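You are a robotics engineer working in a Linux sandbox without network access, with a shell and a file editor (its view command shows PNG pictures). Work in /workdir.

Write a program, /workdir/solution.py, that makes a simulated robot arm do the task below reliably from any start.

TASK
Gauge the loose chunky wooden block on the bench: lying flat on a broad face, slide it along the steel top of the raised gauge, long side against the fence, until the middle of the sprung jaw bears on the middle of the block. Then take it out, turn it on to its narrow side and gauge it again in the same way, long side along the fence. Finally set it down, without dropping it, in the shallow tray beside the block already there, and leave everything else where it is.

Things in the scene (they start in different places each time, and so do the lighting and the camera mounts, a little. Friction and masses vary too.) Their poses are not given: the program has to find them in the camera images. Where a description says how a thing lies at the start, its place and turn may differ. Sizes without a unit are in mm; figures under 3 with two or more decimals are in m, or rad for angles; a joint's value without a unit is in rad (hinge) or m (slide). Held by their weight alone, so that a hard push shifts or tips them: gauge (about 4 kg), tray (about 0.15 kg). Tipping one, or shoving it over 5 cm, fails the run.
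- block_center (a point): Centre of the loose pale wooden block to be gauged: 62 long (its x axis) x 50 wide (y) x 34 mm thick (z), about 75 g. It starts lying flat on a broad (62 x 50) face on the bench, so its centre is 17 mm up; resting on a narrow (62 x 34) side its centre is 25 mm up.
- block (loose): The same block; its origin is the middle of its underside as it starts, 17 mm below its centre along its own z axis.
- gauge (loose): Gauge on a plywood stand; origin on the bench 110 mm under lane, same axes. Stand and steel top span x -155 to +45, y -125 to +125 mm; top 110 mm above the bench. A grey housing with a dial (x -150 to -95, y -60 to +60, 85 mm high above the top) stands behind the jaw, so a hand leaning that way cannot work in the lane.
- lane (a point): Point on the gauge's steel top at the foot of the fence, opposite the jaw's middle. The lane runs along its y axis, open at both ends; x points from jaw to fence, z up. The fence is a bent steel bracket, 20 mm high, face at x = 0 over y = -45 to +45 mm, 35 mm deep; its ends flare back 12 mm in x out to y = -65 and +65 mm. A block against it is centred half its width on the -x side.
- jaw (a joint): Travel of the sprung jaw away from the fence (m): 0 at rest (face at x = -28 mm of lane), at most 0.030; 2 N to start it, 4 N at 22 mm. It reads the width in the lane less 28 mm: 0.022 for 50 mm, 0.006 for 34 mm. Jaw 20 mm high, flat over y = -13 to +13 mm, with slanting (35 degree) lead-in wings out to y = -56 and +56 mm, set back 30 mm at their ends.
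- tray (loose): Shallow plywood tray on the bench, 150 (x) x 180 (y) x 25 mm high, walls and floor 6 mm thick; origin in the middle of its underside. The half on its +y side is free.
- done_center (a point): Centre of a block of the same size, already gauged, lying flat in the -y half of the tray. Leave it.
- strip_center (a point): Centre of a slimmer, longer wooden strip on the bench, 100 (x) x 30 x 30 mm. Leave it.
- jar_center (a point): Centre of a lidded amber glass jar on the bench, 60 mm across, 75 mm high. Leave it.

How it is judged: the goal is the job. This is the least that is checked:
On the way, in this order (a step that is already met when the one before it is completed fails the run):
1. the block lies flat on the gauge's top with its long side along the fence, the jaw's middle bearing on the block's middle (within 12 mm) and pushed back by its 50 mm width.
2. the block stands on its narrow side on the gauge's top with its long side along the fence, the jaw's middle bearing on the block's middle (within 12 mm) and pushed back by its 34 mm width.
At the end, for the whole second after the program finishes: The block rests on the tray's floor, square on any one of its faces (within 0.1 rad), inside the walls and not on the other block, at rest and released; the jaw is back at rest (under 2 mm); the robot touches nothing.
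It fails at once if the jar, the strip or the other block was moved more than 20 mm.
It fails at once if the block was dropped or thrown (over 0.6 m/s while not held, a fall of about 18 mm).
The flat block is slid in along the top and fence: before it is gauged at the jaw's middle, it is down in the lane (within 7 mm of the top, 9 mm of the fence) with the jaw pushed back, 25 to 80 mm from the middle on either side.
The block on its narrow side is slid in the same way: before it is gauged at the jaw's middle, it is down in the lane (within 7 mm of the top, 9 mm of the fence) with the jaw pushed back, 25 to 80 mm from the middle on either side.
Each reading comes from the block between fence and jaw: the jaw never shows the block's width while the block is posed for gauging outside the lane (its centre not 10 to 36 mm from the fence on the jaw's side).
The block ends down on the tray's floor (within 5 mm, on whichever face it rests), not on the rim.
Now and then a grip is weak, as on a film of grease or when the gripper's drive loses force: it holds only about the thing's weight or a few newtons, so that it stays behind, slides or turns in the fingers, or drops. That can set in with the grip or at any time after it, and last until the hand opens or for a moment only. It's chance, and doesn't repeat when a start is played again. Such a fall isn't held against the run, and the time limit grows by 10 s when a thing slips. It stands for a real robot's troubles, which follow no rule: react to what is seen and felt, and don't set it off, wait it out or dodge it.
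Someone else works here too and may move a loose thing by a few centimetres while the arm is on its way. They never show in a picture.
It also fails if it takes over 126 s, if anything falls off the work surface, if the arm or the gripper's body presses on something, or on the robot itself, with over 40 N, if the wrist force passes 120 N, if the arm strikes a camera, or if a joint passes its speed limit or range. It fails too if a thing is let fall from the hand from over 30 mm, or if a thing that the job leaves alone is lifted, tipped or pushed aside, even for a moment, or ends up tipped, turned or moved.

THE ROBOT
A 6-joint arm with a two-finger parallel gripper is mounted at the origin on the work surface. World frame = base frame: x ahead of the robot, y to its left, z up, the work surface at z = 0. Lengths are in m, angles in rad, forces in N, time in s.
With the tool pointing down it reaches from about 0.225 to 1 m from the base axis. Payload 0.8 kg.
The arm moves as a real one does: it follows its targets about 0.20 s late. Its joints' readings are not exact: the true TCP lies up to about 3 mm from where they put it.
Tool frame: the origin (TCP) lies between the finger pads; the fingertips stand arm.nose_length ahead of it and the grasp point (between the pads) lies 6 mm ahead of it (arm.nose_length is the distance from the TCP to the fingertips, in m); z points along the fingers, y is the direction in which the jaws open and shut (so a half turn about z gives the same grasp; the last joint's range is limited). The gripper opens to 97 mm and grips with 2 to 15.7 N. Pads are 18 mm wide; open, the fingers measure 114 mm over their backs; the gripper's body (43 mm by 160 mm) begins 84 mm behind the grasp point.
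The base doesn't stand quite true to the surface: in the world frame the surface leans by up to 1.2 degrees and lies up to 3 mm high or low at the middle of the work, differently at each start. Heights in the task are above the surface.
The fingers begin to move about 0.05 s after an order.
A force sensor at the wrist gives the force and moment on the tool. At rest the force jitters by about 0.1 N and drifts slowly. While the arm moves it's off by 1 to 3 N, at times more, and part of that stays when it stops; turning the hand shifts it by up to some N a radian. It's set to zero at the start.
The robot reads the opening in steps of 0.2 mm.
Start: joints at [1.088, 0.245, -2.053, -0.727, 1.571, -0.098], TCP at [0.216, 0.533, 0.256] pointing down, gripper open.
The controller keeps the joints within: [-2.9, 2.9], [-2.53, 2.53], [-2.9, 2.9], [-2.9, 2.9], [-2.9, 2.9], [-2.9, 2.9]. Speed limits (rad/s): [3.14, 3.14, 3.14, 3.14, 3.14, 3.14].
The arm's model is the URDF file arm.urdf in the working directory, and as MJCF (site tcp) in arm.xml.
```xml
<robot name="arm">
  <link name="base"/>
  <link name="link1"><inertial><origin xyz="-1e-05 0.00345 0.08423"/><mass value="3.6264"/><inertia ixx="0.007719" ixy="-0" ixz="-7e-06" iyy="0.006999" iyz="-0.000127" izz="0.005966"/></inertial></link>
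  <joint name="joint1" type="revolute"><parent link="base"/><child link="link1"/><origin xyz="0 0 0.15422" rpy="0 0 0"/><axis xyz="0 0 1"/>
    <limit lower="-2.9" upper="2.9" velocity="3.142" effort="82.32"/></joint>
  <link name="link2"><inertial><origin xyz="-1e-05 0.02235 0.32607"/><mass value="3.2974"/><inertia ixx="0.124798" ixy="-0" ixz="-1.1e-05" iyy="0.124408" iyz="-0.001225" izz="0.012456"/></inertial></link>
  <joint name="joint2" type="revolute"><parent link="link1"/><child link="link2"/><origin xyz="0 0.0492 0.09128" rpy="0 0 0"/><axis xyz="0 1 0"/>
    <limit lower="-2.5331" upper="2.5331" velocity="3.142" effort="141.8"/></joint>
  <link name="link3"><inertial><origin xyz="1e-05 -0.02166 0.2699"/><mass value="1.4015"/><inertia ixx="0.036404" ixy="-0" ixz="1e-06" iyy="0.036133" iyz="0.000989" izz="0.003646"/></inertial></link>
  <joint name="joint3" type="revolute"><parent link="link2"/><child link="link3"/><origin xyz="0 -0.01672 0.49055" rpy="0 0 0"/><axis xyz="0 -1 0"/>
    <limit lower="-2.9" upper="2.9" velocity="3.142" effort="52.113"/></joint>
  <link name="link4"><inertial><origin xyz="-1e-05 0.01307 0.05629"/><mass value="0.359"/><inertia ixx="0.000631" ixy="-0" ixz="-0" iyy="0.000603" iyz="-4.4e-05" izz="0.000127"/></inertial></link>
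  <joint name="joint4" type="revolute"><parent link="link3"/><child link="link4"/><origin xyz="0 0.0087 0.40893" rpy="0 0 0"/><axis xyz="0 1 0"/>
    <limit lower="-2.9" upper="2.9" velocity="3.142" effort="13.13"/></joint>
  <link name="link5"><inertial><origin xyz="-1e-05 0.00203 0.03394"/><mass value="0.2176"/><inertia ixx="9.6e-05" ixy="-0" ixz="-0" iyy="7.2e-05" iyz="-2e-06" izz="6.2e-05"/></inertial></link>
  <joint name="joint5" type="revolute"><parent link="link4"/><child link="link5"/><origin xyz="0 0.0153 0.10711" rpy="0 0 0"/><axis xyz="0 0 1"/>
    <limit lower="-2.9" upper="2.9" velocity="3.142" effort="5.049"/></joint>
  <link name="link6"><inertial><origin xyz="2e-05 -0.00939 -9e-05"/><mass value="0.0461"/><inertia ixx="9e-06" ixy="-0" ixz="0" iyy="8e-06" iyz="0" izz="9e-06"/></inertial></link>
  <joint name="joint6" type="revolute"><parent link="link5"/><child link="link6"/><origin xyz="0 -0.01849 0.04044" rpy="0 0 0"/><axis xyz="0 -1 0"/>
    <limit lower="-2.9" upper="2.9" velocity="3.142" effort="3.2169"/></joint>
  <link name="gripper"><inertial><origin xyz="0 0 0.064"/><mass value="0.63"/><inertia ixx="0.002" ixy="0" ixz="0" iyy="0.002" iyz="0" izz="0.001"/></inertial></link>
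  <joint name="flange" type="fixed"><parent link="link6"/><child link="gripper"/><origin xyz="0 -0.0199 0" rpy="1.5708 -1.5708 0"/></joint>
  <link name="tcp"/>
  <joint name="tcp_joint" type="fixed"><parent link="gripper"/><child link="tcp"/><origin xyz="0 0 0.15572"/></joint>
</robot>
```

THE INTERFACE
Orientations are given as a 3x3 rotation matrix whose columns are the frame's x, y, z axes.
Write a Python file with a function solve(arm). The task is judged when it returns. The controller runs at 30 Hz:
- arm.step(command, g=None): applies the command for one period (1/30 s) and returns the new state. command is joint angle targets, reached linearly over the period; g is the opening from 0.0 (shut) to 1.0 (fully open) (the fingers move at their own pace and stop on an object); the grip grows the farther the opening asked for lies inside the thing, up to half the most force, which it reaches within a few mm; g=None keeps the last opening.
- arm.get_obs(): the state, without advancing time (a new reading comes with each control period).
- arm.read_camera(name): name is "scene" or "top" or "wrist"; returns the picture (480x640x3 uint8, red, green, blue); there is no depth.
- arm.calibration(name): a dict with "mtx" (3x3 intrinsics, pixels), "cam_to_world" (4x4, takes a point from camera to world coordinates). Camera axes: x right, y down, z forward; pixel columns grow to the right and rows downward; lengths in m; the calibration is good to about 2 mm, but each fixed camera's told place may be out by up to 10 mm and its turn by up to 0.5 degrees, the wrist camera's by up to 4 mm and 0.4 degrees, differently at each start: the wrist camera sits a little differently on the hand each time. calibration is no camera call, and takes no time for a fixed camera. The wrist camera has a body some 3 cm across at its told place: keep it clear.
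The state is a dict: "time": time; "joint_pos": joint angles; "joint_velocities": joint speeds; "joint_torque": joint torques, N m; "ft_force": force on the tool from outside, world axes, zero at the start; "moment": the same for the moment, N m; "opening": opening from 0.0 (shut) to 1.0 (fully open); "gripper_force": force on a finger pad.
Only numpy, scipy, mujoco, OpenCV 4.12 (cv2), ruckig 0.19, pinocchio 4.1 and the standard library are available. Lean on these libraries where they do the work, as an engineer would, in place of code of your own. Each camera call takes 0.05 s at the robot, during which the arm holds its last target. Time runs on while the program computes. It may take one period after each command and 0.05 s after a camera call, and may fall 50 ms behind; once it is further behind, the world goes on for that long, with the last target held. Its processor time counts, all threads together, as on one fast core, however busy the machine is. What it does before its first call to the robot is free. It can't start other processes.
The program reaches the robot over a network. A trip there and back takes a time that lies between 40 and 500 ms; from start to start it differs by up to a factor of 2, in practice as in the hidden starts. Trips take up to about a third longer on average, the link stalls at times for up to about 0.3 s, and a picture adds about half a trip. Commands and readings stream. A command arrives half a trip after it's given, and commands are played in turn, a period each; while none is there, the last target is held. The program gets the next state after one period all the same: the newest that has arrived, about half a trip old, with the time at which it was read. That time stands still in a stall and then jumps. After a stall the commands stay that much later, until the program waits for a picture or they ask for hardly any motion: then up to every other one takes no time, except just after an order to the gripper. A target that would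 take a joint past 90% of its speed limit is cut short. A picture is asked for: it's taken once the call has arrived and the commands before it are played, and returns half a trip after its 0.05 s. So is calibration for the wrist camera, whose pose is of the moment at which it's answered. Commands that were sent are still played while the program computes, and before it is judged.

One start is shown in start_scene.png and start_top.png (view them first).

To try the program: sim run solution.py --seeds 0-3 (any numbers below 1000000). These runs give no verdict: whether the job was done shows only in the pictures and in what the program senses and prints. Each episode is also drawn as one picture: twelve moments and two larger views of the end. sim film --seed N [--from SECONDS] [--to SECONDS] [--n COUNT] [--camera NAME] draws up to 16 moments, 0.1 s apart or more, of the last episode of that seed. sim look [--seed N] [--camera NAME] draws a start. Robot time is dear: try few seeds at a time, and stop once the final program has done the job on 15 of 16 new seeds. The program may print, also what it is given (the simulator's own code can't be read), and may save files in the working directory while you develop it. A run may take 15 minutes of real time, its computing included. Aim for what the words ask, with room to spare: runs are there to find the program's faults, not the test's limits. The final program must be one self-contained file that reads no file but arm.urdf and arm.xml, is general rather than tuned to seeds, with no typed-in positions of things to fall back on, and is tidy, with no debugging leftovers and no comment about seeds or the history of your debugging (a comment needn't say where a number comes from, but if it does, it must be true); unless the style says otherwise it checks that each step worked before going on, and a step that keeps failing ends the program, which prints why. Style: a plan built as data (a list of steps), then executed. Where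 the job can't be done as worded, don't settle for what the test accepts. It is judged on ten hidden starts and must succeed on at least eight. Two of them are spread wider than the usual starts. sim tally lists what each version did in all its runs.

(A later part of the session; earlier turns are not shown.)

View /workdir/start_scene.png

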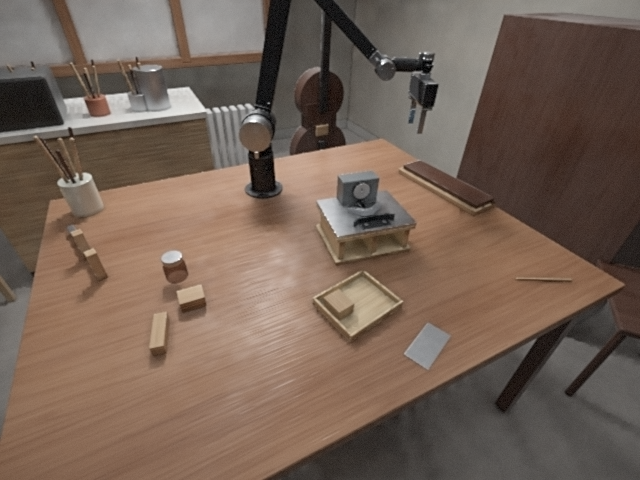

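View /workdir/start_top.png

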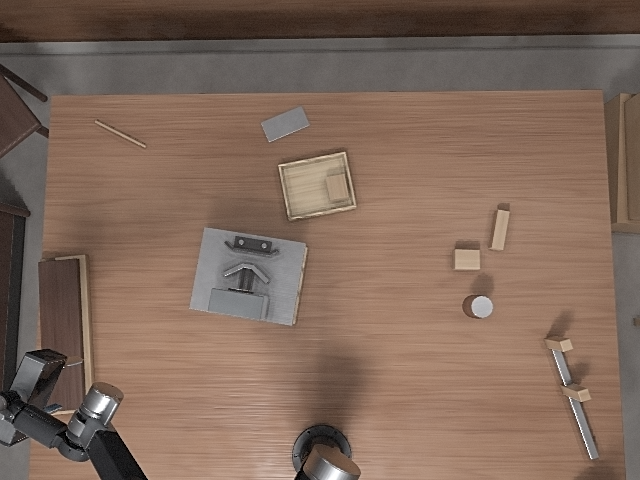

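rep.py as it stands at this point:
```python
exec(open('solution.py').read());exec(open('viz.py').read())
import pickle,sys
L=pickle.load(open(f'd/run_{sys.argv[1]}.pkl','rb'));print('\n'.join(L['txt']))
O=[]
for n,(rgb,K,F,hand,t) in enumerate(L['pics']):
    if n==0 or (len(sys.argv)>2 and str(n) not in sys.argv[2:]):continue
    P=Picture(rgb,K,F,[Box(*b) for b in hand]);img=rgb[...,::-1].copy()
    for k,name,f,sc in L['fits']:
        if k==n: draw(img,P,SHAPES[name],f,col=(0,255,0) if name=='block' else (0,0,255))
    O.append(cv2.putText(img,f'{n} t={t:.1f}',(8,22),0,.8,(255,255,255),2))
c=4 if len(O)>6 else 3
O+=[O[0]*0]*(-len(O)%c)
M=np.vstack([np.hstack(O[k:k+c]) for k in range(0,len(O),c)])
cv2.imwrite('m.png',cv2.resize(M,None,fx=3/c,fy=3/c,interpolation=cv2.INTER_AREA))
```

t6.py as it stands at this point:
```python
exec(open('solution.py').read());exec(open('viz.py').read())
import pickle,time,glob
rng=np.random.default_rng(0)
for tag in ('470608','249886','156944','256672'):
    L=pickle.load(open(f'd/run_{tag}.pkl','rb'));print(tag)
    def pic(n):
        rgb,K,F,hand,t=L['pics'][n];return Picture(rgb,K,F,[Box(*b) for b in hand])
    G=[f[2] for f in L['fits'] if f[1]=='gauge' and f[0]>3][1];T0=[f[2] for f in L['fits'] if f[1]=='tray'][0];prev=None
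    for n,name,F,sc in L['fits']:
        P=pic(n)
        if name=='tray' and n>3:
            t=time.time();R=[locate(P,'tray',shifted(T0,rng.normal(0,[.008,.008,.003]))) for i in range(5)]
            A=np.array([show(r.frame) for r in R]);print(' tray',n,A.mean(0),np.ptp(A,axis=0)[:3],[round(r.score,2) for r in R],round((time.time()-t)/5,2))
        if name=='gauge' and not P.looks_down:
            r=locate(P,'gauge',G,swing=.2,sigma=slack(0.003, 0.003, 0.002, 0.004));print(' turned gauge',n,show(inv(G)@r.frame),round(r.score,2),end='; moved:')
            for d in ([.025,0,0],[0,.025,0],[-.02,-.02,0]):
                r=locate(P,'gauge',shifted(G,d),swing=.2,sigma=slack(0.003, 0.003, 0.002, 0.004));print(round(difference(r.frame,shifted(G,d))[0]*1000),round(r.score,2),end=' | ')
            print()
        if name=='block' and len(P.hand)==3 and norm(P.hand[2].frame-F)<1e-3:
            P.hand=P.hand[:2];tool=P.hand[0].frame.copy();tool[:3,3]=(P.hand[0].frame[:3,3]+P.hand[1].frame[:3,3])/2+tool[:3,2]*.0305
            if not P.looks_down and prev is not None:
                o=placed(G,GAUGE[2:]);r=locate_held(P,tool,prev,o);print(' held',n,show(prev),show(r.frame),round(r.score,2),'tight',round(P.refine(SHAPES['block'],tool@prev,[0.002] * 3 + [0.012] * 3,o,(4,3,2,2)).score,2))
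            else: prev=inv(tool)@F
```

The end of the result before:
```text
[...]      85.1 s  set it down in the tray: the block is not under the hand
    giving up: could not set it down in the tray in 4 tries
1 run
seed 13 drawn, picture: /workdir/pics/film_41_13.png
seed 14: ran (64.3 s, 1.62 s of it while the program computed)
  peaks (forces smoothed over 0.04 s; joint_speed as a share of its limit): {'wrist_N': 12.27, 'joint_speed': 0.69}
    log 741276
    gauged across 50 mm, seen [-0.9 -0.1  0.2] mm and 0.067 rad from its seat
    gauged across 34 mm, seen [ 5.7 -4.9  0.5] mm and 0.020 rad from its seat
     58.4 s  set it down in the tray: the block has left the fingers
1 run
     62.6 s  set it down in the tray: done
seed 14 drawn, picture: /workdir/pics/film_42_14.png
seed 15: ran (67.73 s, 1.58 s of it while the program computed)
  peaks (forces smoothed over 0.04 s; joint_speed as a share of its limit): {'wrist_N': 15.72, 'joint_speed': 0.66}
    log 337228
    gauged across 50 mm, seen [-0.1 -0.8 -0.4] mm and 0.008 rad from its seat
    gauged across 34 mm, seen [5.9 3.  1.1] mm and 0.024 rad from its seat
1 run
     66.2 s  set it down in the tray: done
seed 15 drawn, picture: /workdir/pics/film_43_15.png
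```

```bash
cd /workdir && python rep.py 741276 | tail -42; cp m.png m2.png; python rep.py 337228 | tail -32; cp m.png m3.png; python rep.py 222983 | tail -32
```

View /workdir/m.png

View /workdir/m2.png

```text
4.5 pic 2 jar [ 631.9 -297.8    5.8    0.1   -0.   -78.8] 0.98
4.5 pic 2 strip [ 554.4 -377.8    5.5   -0.    -0.1  -29. ] 0.99
4.5 pic 2 block [ 530.9 -272.2   17.2    0.    -0.  -175.3] 1.22
4.5 grasp (array([ 530.3, -264.7,   27.8,  180. ,  -20. ,  -85.3]), np.float64(0.062), np.float64(20.0)) cpu 0.02
7.1 pic 3 recheck [ 529.3 -270.1   15.3    0.2   -0.  -175.1] 0.89
>>  10.1 s  pick up the block: done
13.6 pic 4 held [  3.4   0.4  12.1 160.    0.   90. ] 0.92
13.6 pic 4 gauge [558.  286.2 107.    0.2  -1.2   9.9] 0.77
15.6 pic 5 held [  3.4   0.4  12.1 160.    0.   90. ] 0.92
15.6 pic 5 gauge [559.5 284.9 102.6   0.1  -1.1   9.9] 0.72
19.1 touch [ 0.  0. -1.] True 3.7 mm
20.8 slide give [0.1] press [0.7]
23.1 touch [1.  0.2 0. ] True 2.5 mm
26.6 slide give [-0.2  2.1] press [6.8 6.1]
27.6 pic 6 held [  3.4   0.5  11.  155.7  -0.   89.9] 0.93
27.6 pic 6 seat gauge [557.4 285.3 106.   -0.3  -0.7   9.9] 0.81
>> gauged across 50 mm, seen [-0.9 -0.1  0.2] mm and 0.067 rad from its seat
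>>  27.6 s  gauge it lying flat: done
30.2 slide give [-0.6] press [-0.2]
>>  30.8 s  take it out: done
31.7 pic 7 held [  2.5   0.2  12.1 155.7  -0.   89.9] 0.85
31.7 pic 7 gauge [559.6 285.5 105.8   0.2  -1.1   9.8] 0.74
35.0 pic 8 held [  2.2   0.3  12.1 155.7  -0.1  89.9] 0.66
39.1 touch [ 0.  0. -1.] True 5.8 mm
40.7 slide give [0.3] press [0.]
43.2 touch [1.  0.2 0. ] True 3.9 mm
46.8 slide give [1.5 3. ] press [5.1 6.4]
47.8 pic 9 held [  2.5   0.3  12.  155.7  -0.1  89.9] 0.92
47.8 pic 9 seat gauge [548.3 288.3 105.4  -1.1  -1.   10. ] 0.64
>> gauged across 34 mm, seen [ 5.7 -4.9  0.5] mm and 0.020 rad from its seat
>>  47.8 s  gauge it on its narrow side: done
50.4 slide give [-0.5] press [0.]
>>  50.9 s  take it out again: done
55.5 pic 10 held [  2.9   0.4  11.8 155.7  -0.   89.9] 0.88
55.5 pic 10 tray [609.5  34.4  -0.3  -0.5  -0.6   5.8] 0.91
55.5 pic 10 block [612.9 -14.4  20.7  -0.1   0.  178.1] 0.92
55.5 pic 10 block [585.5  88.4  35.3  -0.    0.    5.7] 0.60
57.3 FAULT tray
>>  58.4 s  set it down in the tray: the block has left the fingers
62.6 pic 11 tray [607.9  35.8  -3.6  -0.5  -0.7   5.9] 0.89
62.6 pic 11 block [604.7  94.7  17.6  -0.    0.    5.3] 0.91
>>  62.6 s  set it down in the tray: done
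18.2 touch [ 0.  0. -1.] True 3.1 mm
19.8 slide give [0.3] press [0.1]
22.4 touch [ 1.  -0.2 -0. ] True 3.8 mm
26.9 slide give [-1.1  0.6] press [6.5 4. ]
27.7 pic 6 held [  4.2   0.2  11.7 160.    0.   90. ] 0.92
27.7 pic 6 seat gauge [540.6 239.2 109.3   1.3   0.1 -13.4] 0.82
>> gauged across 50 mm, seen [-0.1 -0.8 -0.4] mm and 0.008 rad from its seat
>>  27.7 s  gauge it lying flat: done
30.3 slide give [-0.8] press [0.2]
>>  30.9 s  take it out: done
31.7 pic 7 held [  3.9   0.1  12.1 160.   -0.   90. ] 0.90
31.7 pic 7 gauge [542.1 239.  110.7   1.7   0.1 -13.4] 0.66
34.8 pic 8 held [  3.7  -0.1  13.1 160.    0.   90. ] 0.78
39.0 touch [ 0.  0. -1.] True 6.9 mm
40.6 slide give [0.] press [8.6]
45.0 touch [ 1.  -0.2 -0. ] True 4.9 mm
45.9 FAULT lane
48.6 slide give [0.7 0.8] press [4.8 3.8]
49.5 pic 9 held [  4.1   0.   12.6 160.   -0.   90. ] 0.59
49.5 pic 9 seat gauge [531.6 238.  108.6   0.3  -0.2 -13.5] 0.70
>> gauged across 34 mm, seen [5.9 3.  1.1] mm and 0.024 rad from its seat
>>  49.5 s  gauge it on its narrow side: done
52.1 slide give [-0.1] press [0.3]
>>  52.7 s  take it out again: done
57.0 pic 10 held [  4.8   0.6  12.2 159.    0.2  90.5] 0.76
57.0 pic 10 tray [649.  -69.4  -6.3   0.5  -0.8  -4.9] 0.89
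57.0 pic 10 block [ 642.9 -117.2   13.3    0.1   -0.     0.6] 0.80
57.0 pic 10 block [632.2  -8.8  27.9   0.   -0.   -4.9] 0.64
59.8 pic 11 tray [646.8 -69.5  -6.8   0.6  -0.8  -4.8] 0.85
63.4 touch [-0. -0. -1.] True 5.5 mm
66.2 pic 12 recheck [654.8 -30.   15.4  -0.5   0.9 174.3] 0.78
>>  66.2 s  set it down in the tray: done
>>  53.9 s  gauge it on its narrow side: done
56.5 slide give [-0.] press [0.1]
>>  57.0 s  take it out again: done
61.9 pic 10 held [  0.    0.3  12.3 160.    0.1  90.1] 0.82
61.9 pic 10 tray [ 621.6 -126.5   -2.9   -0.3    0.3  -14.8] 0.92
61.9 pic 10 block [ 625.8 -175.8   18.9    0.    -0.   170.7] 0.84
61.9 pic 10 block [614.3 -63.3   8.7   0.   -0.   75.2] 0.61
62.4 FAULT totray
>>  63.4 s  set it down in the tray: the block has left the fingers
66.9 pic 11 block [590.1 -63.6  16.7   0.   -0.   75.4] 0.77
66.9 grasp (array([ 590.1,  -63.6,   27.7, -180. ,   -0. ,   75.4]), np.float64(0.05), np.float64(0.0)) cpu 0.37
69.5 pic 12 tray [ 623.8 -124.9   -2.3    0.1    0.1  -14.7] 0.95
69.5 pic 12 block [591.1 -55.5  31.  -83.4  90.   82. ] 0.69
69.5 pic 12 block [ 677.3   16.5   19.2   87.6   90.  -146.1] 0.91
69.5 grasp (array([ 681.7,   10.4,   29.9, -180. ,  -20. ,  126.3]), np.float64(0.05), np.float64(20.0)) cpu 0.02
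72.7 pic 13 block [ 680.    26.8   26.7   59.9   90.  -163.9] 0.68
>>  72.7 s  set it down in the tray: the block is not under the hand
74.5 grasp (array([ 681.7,   10.4,   29.9, -180. ,  -20. ,  126.3]), np.float64(0.05), np.float64(20.0)) cpu 0.02
75.9 pic 14 gauge [627.4 169.6 108.4   0.3   0.6  -7.4] 0.82
75.9 pic 14 tray [ 620.6 -123.2   -4.8    0.     0.2  -14.7] 0.85
75.9 pic 14 block [632.1 -16.9 150.5  90.    0.  165.4] 0.91
75.9 grasp (array([630.2, -24.2, 161.1, 180. , -20. ,  75.4]), np.float64(0.062), np.float64(20.0)) cpu 0.04
78.9 pic 15 block [651.9 -52.9 153.8  90.   -0.  -98.6] 0.58
>>  78.9 s  set it down in the tray: the block is not under the hand
80.5 grasp (array([630.2, -24.2, 161.1, 180. , -20. ,  75.4]), np.float64(0.062), np.float64(20.0)) cpu 0.04
81.9 pic 16 gauge [628.7 169.3 112.9   1.   -0.4  -7.4] 0.80
81.9 pic 16 tray [ 622.4 -123.4   -3.8   -0.1    0.2  -14.7] 0.90
81.9 pic 16 block [ 679.7   21.9   24.3   64.6   90.  -171.9] 1.02
81.9 grasp (array([ 683.9,   15.6,   34.9, -180. ,  -20. ,  123.6]), np.float64(0.05), np.float64(20.0)) cpu 0.02
85.1 pic 17 block [ 676.9   39.2   32.   -11.3   90.  -156.8] 0.73
>>  85.1 s  set it down in the tray: the block is not under the hand
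>> giving up: could not set it down in the tray in 4 tries
```

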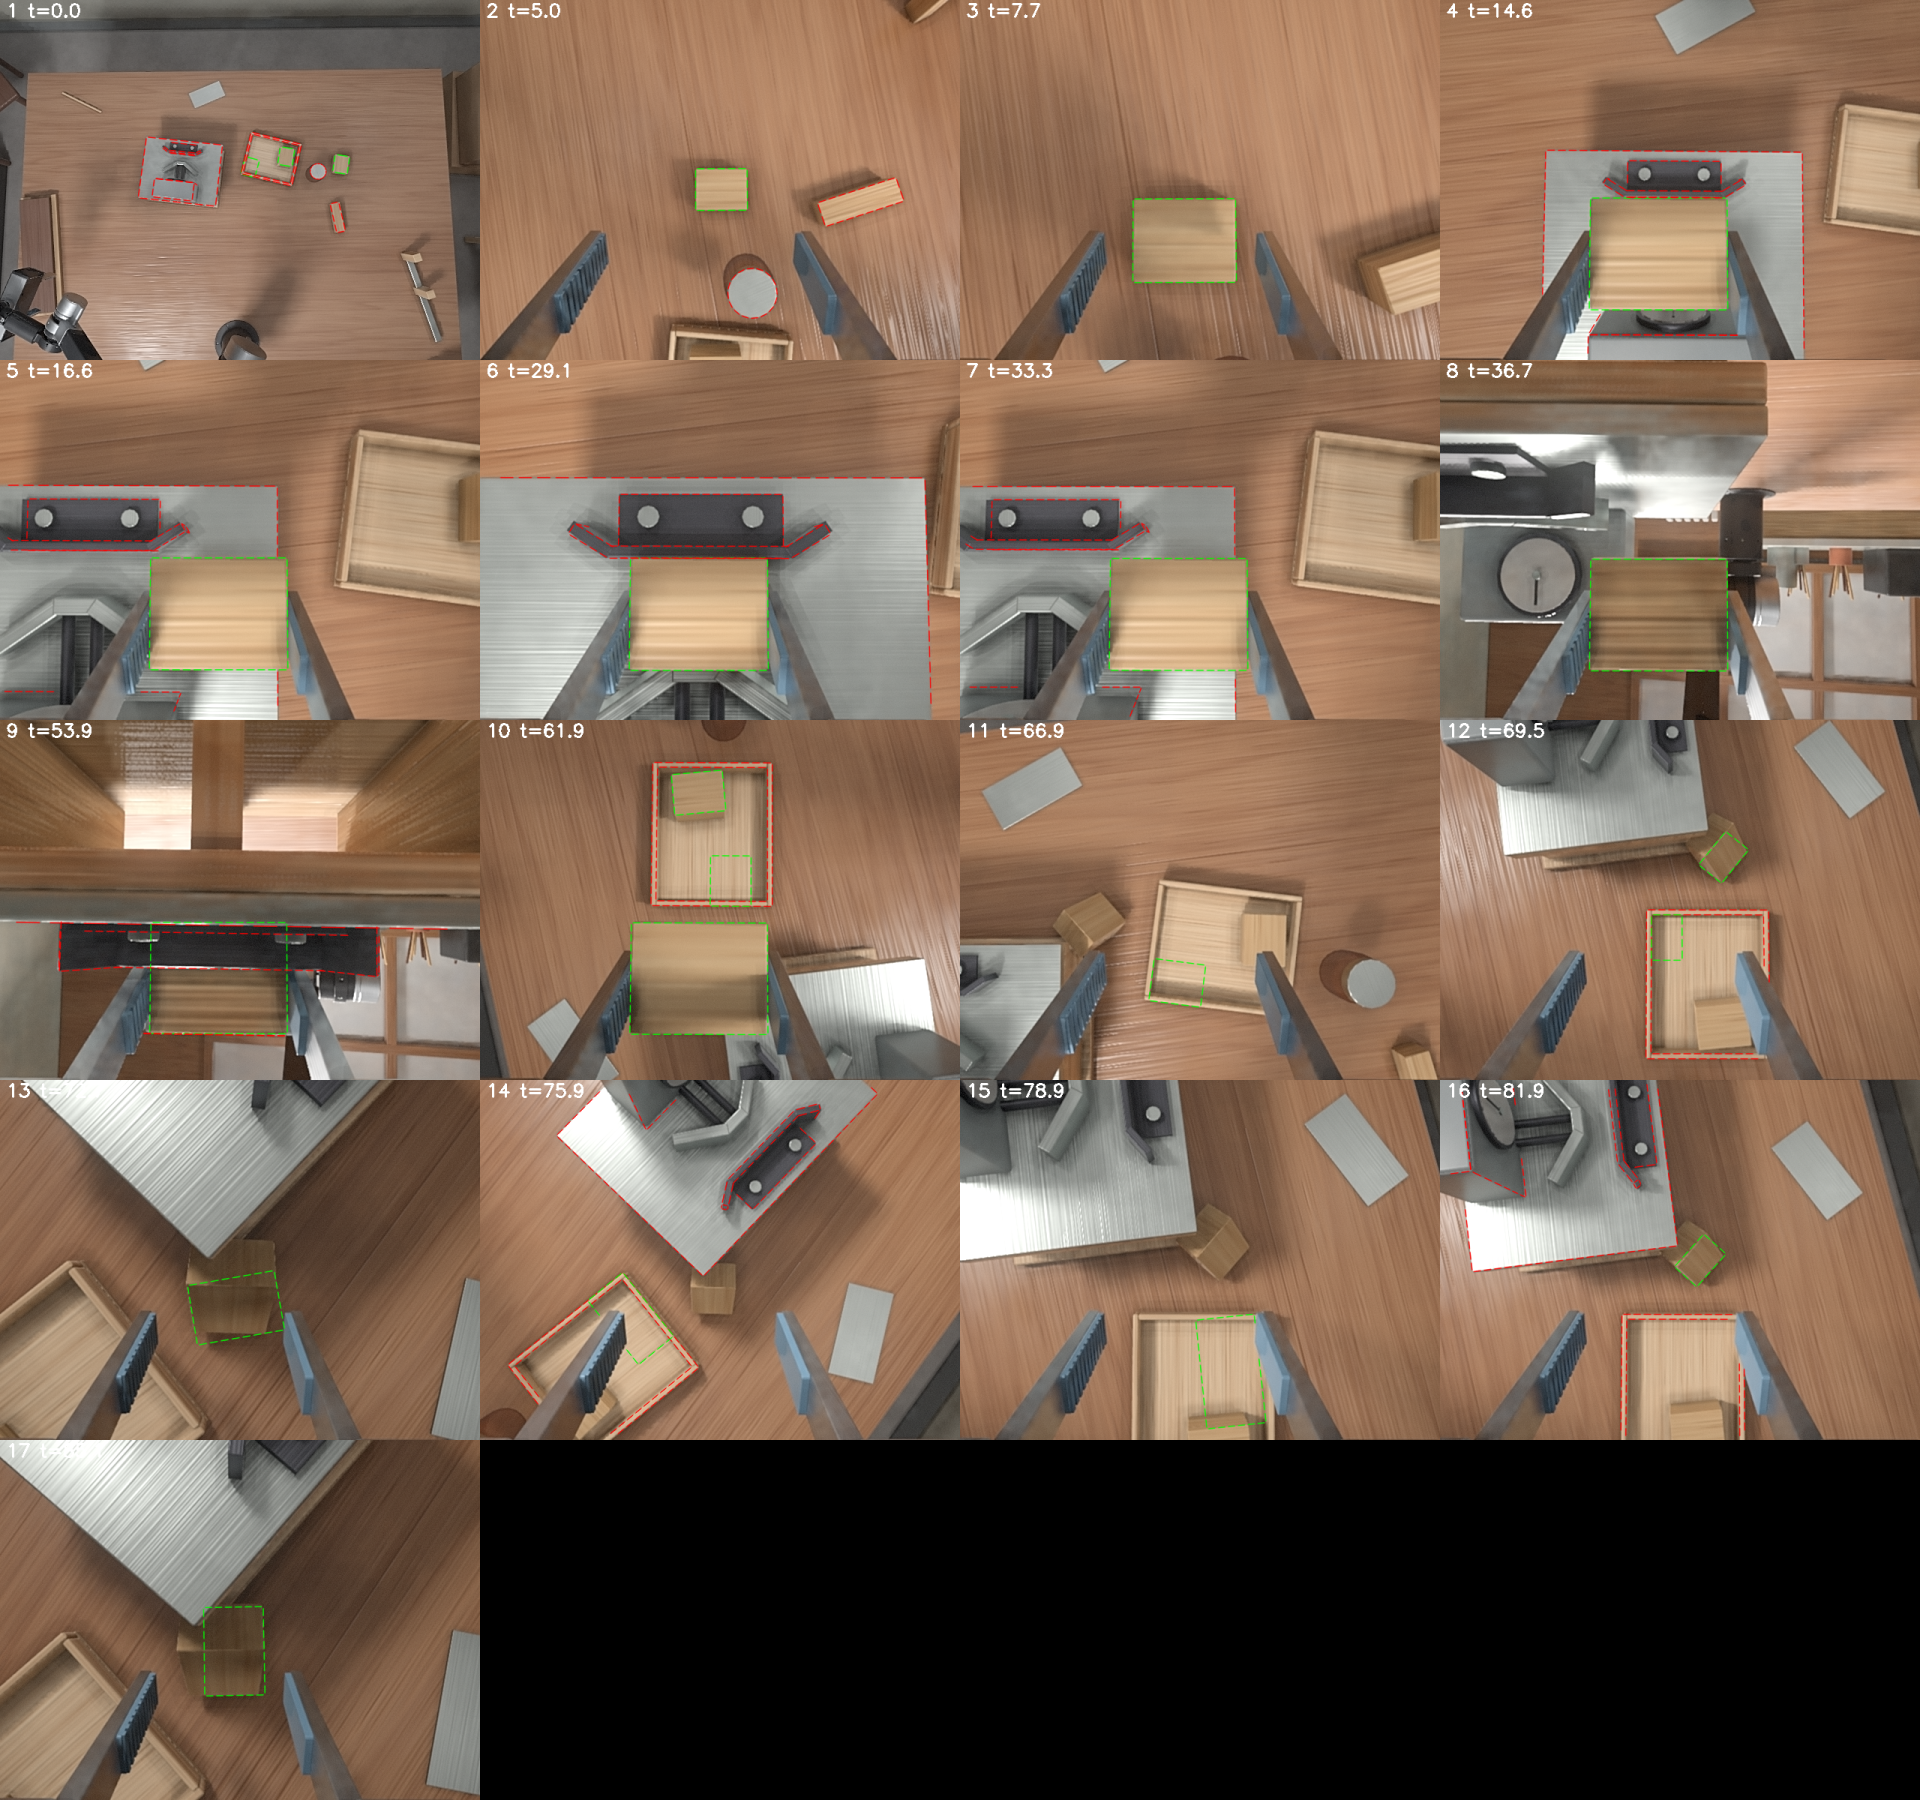

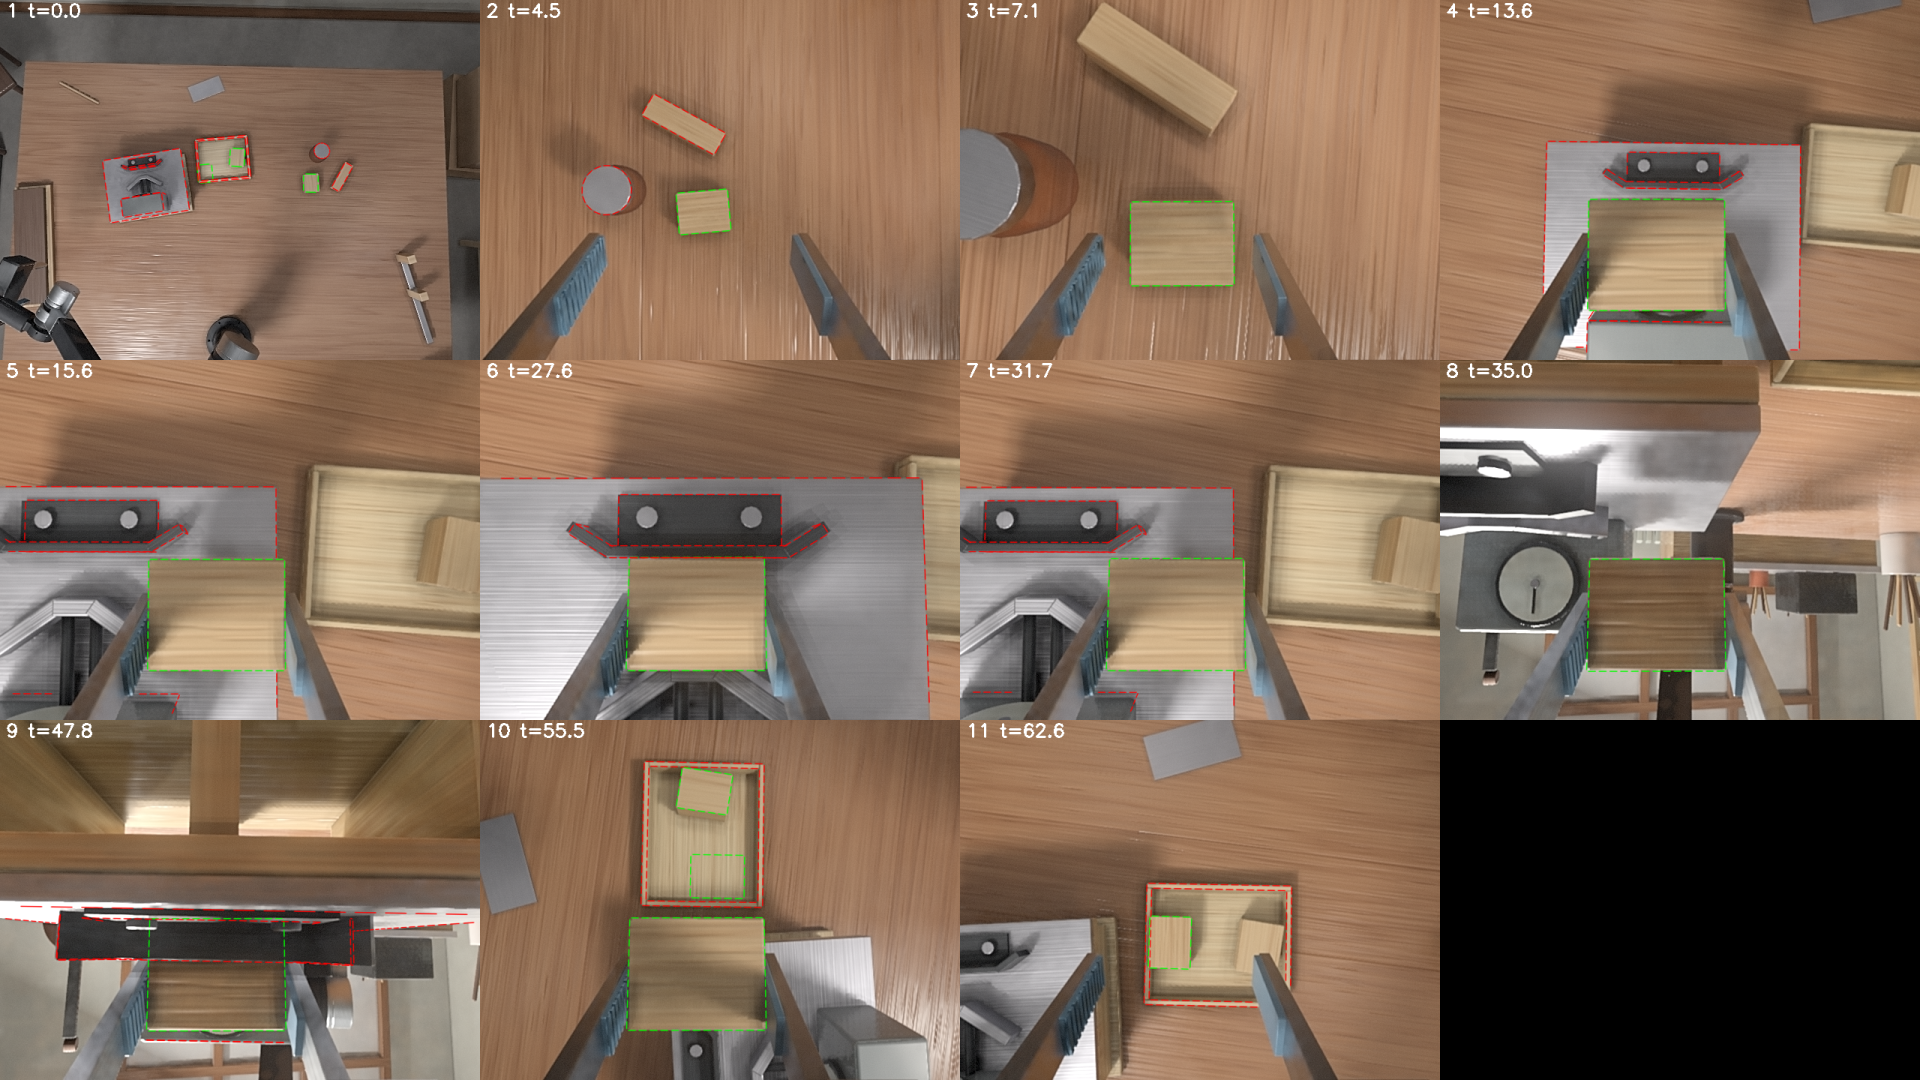

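```bash
cd /workdir && cat > t6.py <<'EOF'
exec(open('solution.py').read())
import pickle
ims=[]
for tag in ('222983','337228'):
  L=pickle.load(open(f'd/run_{tag}.pkl','rb'))
  for k,box_ in ((6,(100,190,300,290)),(9,(50,250,250,350))):
    rgb,K,F,h,t=L['pics'][k];P=Picture(rgb,K,F)
    G=[f[2] for f in L['fits'] if f[1]=='gauge' and f[0]==k][0]
    if k==9:
        B=[f[2] for f in L['fits'] if f[1]=='block' and f[0]==k][0];b=(inv(G)@B)[:3,3];G=G@pose(b-[-.017,0,.025]);print(K[0,0],apply(inv(G),P.eye))
    row=[]
    for x0 in (box_[0],box_[0]+(280 if k==6 else 330)):
        y0=box_[1];S=4.7
        im=cv2.resize((255*(rgb[y0:y0+100,x0:x0+200,::-1]/255)**.55).astype(np.uint8),None,fx=S,fy=S,interpolation=cv2.INTER_CUBIC)
        for e in apply(G,np.concatenate([face_edges(w,2,s) for w in FENCE+[FOOT] for s in (1,)]+[face_edges(w,0) for w in FENCE[1:]])):
            cv2.polylines(im,[((P.project(e)-[x0-.5,y0-.5])*S).round().astype(np.int32)],False,(0,0,255))
        row.append(im)
    ims.append(np.hstack(row))
cv2.imwrite('m.png',np.vstack(ims))
EOF
python t6.py
```

View /workdir/m.png

```text
434.24354078812996 [ 0.14880668 -0.00696072 -0.00475735]
434.24354078812996 [ 0.14620575 -0.01158285 -0.00094807]
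```

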